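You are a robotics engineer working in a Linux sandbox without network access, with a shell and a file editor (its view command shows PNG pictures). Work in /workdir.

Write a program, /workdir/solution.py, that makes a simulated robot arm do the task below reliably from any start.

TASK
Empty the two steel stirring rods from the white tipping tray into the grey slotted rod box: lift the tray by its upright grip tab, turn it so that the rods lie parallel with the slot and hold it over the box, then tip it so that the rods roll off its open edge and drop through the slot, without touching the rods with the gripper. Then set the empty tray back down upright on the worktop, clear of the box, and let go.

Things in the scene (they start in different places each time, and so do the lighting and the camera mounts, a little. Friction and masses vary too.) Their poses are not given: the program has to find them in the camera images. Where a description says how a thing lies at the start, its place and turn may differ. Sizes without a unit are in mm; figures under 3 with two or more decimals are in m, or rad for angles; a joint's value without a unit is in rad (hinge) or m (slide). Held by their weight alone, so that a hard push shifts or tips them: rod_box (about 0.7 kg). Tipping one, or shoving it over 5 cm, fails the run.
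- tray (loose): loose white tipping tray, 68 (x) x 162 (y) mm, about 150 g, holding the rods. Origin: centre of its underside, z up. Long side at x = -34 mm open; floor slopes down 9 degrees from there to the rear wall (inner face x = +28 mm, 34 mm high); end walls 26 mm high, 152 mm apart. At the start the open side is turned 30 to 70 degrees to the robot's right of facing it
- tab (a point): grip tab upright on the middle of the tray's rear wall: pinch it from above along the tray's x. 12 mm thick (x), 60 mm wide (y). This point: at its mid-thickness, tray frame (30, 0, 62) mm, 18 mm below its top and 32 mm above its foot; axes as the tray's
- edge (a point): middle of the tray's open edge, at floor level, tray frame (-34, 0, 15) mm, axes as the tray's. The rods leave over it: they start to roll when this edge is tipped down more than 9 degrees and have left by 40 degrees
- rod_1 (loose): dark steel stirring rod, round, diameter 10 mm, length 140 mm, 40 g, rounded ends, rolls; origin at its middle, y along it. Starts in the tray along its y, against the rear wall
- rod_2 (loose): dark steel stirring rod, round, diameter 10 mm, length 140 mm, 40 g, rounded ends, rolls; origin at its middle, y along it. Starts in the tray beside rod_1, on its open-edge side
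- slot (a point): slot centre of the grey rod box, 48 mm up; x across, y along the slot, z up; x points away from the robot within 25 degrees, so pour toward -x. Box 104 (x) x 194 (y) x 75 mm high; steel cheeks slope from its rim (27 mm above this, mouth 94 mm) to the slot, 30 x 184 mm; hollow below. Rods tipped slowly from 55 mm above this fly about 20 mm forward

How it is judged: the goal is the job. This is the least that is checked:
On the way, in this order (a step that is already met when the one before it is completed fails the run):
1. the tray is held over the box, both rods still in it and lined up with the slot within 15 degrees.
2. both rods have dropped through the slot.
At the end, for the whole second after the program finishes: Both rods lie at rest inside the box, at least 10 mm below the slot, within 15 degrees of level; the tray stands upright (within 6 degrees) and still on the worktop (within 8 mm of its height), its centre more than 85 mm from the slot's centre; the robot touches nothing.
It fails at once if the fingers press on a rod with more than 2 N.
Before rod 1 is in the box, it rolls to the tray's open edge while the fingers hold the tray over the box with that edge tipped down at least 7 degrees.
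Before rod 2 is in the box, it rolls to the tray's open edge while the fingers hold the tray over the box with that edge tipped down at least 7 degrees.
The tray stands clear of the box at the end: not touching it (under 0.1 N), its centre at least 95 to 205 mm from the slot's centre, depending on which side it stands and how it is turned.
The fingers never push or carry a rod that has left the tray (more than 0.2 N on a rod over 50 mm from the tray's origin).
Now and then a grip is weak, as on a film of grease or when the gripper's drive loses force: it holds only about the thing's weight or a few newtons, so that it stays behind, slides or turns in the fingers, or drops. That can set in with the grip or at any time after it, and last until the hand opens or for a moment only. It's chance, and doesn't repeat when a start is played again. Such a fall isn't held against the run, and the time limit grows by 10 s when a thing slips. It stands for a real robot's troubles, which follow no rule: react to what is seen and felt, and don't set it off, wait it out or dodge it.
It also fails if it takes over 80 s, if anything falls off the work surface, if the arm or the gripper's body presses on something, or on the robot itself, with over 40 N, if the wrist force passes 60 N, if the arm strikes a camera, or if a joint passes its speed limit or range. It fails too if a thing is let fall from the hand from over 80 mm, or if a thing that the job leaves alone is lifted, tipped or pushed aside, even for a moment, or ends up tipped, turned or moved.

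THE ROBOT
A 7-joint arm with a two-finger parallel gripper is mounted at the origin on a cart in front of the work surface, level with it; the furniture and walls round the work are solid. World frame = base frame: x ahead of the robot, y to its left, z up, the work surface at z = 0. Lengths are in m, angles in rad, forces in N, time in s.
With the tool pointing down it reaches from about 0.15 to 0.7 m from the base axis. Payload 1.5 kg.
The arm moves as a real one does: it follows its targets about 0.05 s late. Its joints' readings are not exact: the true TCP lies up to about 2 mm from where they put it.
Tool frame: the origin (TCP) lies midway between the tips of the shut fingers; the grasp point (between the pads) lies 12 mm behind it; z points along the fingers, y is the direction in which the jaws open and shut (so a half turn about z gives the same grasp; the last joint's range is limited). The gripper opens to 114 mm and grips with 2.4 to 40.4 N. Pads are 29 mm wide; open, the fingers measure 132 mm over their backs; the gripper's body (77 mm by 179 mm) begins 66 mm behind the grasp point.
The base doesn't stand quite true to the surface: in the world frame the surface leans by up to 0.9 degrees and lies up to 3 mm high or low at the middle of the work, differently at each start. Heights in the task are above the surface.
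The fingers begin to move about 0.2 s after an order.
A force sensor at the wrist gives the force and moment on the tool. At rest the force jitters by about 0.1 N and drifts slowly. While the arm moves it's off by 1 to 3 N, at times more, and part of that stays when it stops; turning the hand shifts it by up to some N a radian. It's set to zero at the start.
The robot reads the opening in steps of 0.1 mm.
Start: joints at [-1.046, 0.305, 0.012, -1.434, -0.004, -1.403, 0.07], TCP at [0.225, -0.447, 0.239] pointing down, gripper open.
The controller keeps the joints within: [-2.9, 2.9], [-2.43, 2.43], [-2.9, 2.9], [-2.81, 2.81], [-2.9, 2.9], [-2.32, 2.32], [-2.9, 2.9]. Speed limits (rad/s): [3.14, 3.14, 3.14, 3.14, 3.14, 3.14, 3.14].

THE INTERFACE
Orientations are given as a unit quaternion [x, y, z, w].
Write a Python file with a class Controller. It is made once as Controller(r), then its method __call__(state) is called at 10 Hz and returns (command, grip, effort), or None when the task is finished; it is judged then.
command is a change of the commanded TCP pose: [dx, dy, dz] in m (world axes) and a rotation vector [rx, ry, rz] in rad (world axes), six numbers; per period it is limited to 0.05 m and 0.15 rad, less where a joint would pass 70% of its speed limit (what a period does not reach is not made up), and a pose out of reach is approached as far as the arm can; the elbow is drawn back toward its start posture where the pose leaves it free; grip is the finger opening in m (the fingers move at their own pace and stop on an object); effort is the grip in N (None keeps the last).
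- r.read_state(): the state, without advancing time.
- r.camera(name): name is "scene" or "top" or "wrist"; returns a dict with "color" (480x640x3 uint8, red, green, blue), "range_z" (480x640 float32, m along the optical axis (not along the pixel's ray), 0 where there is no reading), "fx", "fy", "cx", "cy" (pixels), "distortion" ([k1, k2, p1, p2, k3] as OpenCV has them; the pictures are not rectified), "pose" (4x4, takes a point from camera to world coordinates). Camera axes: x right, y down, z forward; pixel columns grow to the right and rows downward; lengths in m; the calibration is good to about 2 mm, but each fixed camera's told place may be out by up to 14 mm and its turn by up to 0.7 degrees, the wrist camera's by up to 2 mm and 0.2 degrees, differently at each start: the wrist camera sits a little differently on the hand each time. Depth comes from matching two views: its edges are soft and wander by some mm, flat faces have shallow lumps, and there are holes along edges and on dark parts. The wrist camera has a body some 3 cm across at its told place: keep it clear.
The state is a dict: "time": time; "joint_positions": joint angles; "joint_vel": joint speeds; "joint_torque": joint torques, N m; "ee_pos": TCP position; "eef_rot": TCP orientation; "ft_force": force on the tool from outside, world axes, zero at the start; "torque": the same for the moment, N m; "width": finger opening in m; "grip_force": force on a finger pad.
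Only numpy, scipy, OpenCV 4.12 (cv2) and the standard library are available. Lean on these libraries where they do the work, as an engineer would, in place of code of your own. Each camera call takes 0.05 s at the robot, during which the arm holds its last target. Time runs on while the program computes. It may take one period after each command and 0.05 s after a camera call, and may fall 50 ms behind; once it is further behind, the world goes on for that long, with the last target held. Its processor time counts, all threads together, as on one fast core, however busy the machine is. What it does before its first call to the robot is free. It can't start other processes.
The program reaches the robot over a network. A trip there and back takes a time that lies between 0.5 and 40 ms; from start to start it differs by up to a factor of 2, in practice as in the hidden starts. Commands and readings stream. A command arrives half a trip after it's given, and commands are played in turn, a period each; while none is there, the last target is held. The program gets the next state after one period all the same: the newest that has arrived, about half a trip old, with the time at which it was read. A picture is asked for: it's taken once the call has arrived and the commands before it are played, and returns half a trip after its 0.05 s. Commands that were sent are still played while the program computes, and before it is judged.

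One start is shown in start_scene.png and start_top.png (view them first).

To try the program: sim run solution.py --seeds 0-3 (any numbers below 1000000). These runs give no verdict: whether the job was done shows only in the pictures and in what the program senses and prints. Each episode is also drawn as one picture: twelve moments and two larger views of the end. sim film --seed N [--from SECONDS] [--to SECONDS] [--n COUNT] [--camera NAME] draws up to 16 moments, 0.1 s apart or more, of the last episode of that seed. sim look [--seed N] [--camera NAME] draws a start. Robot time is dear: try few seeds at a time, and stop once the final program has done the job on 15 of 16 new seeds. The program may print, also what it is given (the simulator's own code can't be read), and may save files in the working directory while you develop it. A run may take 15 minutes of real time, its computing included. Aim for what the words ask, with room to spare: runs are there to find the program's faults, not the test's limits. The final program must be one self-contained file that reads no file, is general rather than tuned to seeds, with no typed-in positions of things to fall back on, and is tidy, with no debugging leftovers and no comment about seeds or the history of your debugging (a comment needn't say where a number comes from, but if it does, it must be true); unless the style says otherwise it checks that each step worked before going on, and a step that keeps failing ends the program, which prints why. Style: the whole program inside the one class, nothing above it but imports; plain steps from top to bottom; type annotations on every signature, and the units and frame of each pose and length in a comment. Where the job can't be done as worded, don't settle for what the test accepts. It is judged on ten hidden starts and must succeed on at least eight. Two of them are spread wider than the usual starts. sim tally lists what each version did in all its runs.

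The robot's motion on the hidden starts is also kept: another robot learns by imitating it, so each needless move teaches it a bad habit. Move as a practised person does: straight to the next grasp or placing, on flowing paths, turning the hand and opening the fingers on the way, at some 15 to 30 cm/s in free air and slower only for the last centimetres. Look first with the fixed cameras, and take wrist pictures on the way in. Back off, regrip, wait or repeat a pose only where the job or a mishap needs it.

View /workdir/start_scene.png

View /workdir/start_top.png

```bash
cd /workdir; ls -la; sim --help; sim run --help; sim film --help; sim look --help; python3 -c "import numpy,scipy,cv2;print(numpy.__version__,scipy.__version__,cv2.__version__)"; nproc
```

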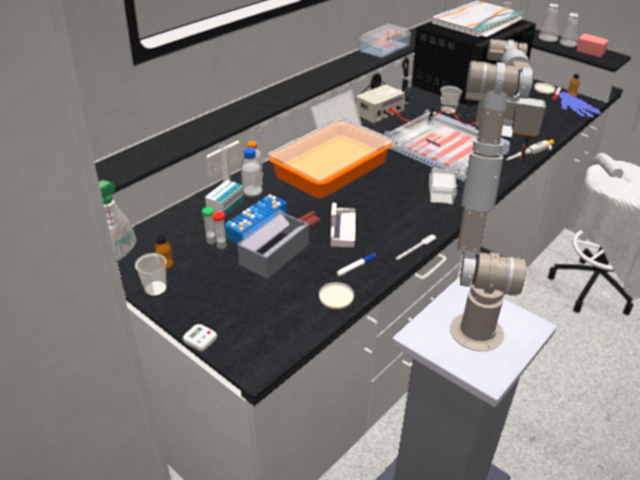

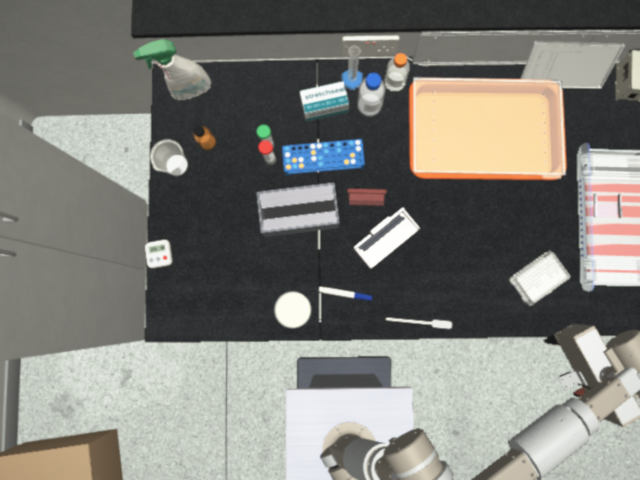

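```text
total 832
drwxr-xr-x  3 agent agent   4096 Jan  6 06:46 .
drwxr-xr-x 23 root  root    4096 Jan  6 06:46 ..
drwxr-xr-x  2 agent agent   4096 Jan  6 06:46 pics
-rw-r--r--  1 agent agent 464209 Jan  1  1970 start_scene.png
-rw-r--r--  1 agent agent 369315 Jan  1  1970 start_top.png
usage: sim [-h] {run,look,film,tally} ...

positional arguments:
  {run,look,film,tally}

options:
  -h, --help            show this help message and exit
usage: sim run [-h] [--seeds SEEDS] [--film] program

positional arguments:
  program

options:
  -h, --help     show this help message and exit
  --seeds SEEDS
  --film
usage: sim film [-h] [--seed SEED] [--from START] [--to STOP] [--n N]
                [--camera CAMERA]

options:
  -h, --help       show this help message and exit
  --seed SEED
  --from START
  --to STOP
  --n N
  --camera CAMERA
usage: sim look [-h] [--seed SEED] [--camera CAMERA]

options:
  -h, --help       show this help message and exit
  --seed SEED
  --camera CAMERA
2.3.5 1.16.1 4.12.0
4
```

```bash
cd /workdir; cat > cap.py <<'E'
import numpy as np, pickle, time
class Controller:
    def __init__(s,r):
        s.r=r
    def __call__(s,st):
        d={n:s.r.camera(n) for n in ("scene","top","wrist")}
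        d['st']=st
        import os
        k=0
        while os.path.exists(f'data/c{k}.pkl'): k+=1
        pickle.dump(d,open(f'data/c{k}.pkl','wb'))
        if k==0:
            print(st)
            for n in ("scene","top","wrist"): print(n,{a:b for a,b in d[n].items() if a not in('color','range_z')})
        return None
E
mkdir -p data; time sim run cap.py --seeds 0-7; ls data pics; sim tally
```

```text
seed 0: ran (1.48 s)
  peaks (forces smoothed over 0.04 s; joint_speed as a share of its limit): {'wrist_N': 0.63, 'joint_speed': 0.01}
seed 1: ran (1.47 s)
  peaks (forces smoothed over 0.04 s; joint_speed as a share of its limit): {'wrist_N': 0.55, 'joint_speed': 0.01}
seed 2: ran (1.49 s)
  peaks (forces smoothed over 0.04 s; joint_speed as a share of its limit): {'wrist_N': 0.77, 'joint_speed': 0.01}
  printed:
    {'time': 0.0, 'joint_positions': array([-1.04477192e+00,  3.09346986e-01,  1.44773052e-02, -1.43871677e+00,
            5.17736842e-04, -1.40015994e+00,  6.82791652e-02]), 'joint_vel': array([-0.00091977, -0.0034021 ,  0.00085246,  0.00416342, -0.00136527,
           -0.00065206, -0.01183847]), 'joint_torque': array([-2.30128738e-01, -1.51703409e+01, -5.71376048e-01,  8.32347649e+00,
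           -3.39694542e-01, -1.80798293e-03, -3.57386624e-03]), 'ee_pos': array([ 0.22750878, -0.44432695,  0.23429697]), 'eef_rot': array([ 0.8526908 , -0.52239972, -0.00178711, -0.00370723]), 'ft_force': array([0., 0., 0.]), 'torque': array([ 0.00150344,  0.00784353, -0.00427188]), 'grip_force': 0.0, 'width': 0.11424}
    scene {'fx': 637.4914761284301, 'fy': 637.4914761284301, 'cx': 313.22443851416364, 'cy': 237.09211726998467, 'distortion': array([-0.14308895,  0.        ,  0.        ,  0.        ,  0.        ]), 'pose': array([[-0.74263399, -0.40076402,  0.53654726, -0.47419325],
           [-0.66959635,  0.45826902, -0.58449142,  1.0851349 ],
           [-0.01163985, -0.79333329, -0.60867628,  1.13018987],
           [ 0.        ,  0.        ,  0.        ,  1.        ]])}
    top {'fx': 538.1024224669962, 'fy': 538.1024224669962, 'cx': 328.1305050275964, 'cy': 245.6046878627304, 'distortion': array([-0.03632227,  0.        ,  0.        ,  0.        ,  0.        ]), 'pose': array([[-0.03051804, -0.99306358,  0.11354896,  0.34151374],
           [-0.9993604 ,  0.0324337 ,  0.01506145,  0.03042862],
           [-0.01863979, -0.11301669, -0.99341823,  1.40278463],
           [ 0.        ,  0.        ,  0.        ,  1.        ]])}
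    wrist {'fx': 423.87573538803235, 'fy': 423.87573538803235, 'cx': 323.05527162928104, 'cy': 228.05823311076549, 'distortion': array([-0.09020895,  0.        ,  0.        ,  0.        ,  0.        ]), 'pose': array([[-0.89036854, -0.44097827, -0.11305764,  0.24795957],
           [-0.45520375,  0.85925126,  0.2334027 , -0.5148129 ],
           [-0.0057806 ,  0.25927868, -0.96578525,  0.39954257],
           [ 0.        ,  0.        ,  0.        ,  1.        ]])}
seed 3: ran (1.48 s)
  peaks (forces smoothed over 0.04 s; joint_speed as a share of its limit): {'wrist_N': 0.19, 'joint_speed': 0.0}
seed 4: ran (1.48 s)
  peaks (forces smoothed over 0.04 s; joint_speed as a share of its limit): {'wrist_N': 0.35, 'joint_speed': 0.01}
seed 5: ran (1.48 s)
  peaks (forces smoothed over 0.04 s; joint_speed as a share of its limit): {'wrist_N': 0.35, 'joint_speed': 0.01}
seed 6: ran (1.47 s)
  peaks (forces smoothed over 0.04 s; joint_speed as a share of its limit): {'wrist_N': 0.77, 'joint_speed': 0.01}
seed 7: ran (1.47 s)
  peaks (forces smoothed over 0.04 s; joint_speed as a share of its limit): {'wrist_N': 0.19, 'joint_speed': 0.0}
8 run
data:
c0.pkl
c1.pkl
c2.pkl
c3.pkl
c4.pkl
c5.pkl
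c6.pkl
c7.pkl

pics:
version 1, cap.py: 8 runs, on seeds 0-7; peak wrist force 1 N, highest fall 0 mm, largest shift of a thing to be left alone 0 mm
The program as it stands hasn't run.

real	0m10.692s
user	0m0.024s
sys	0m0.012s
```

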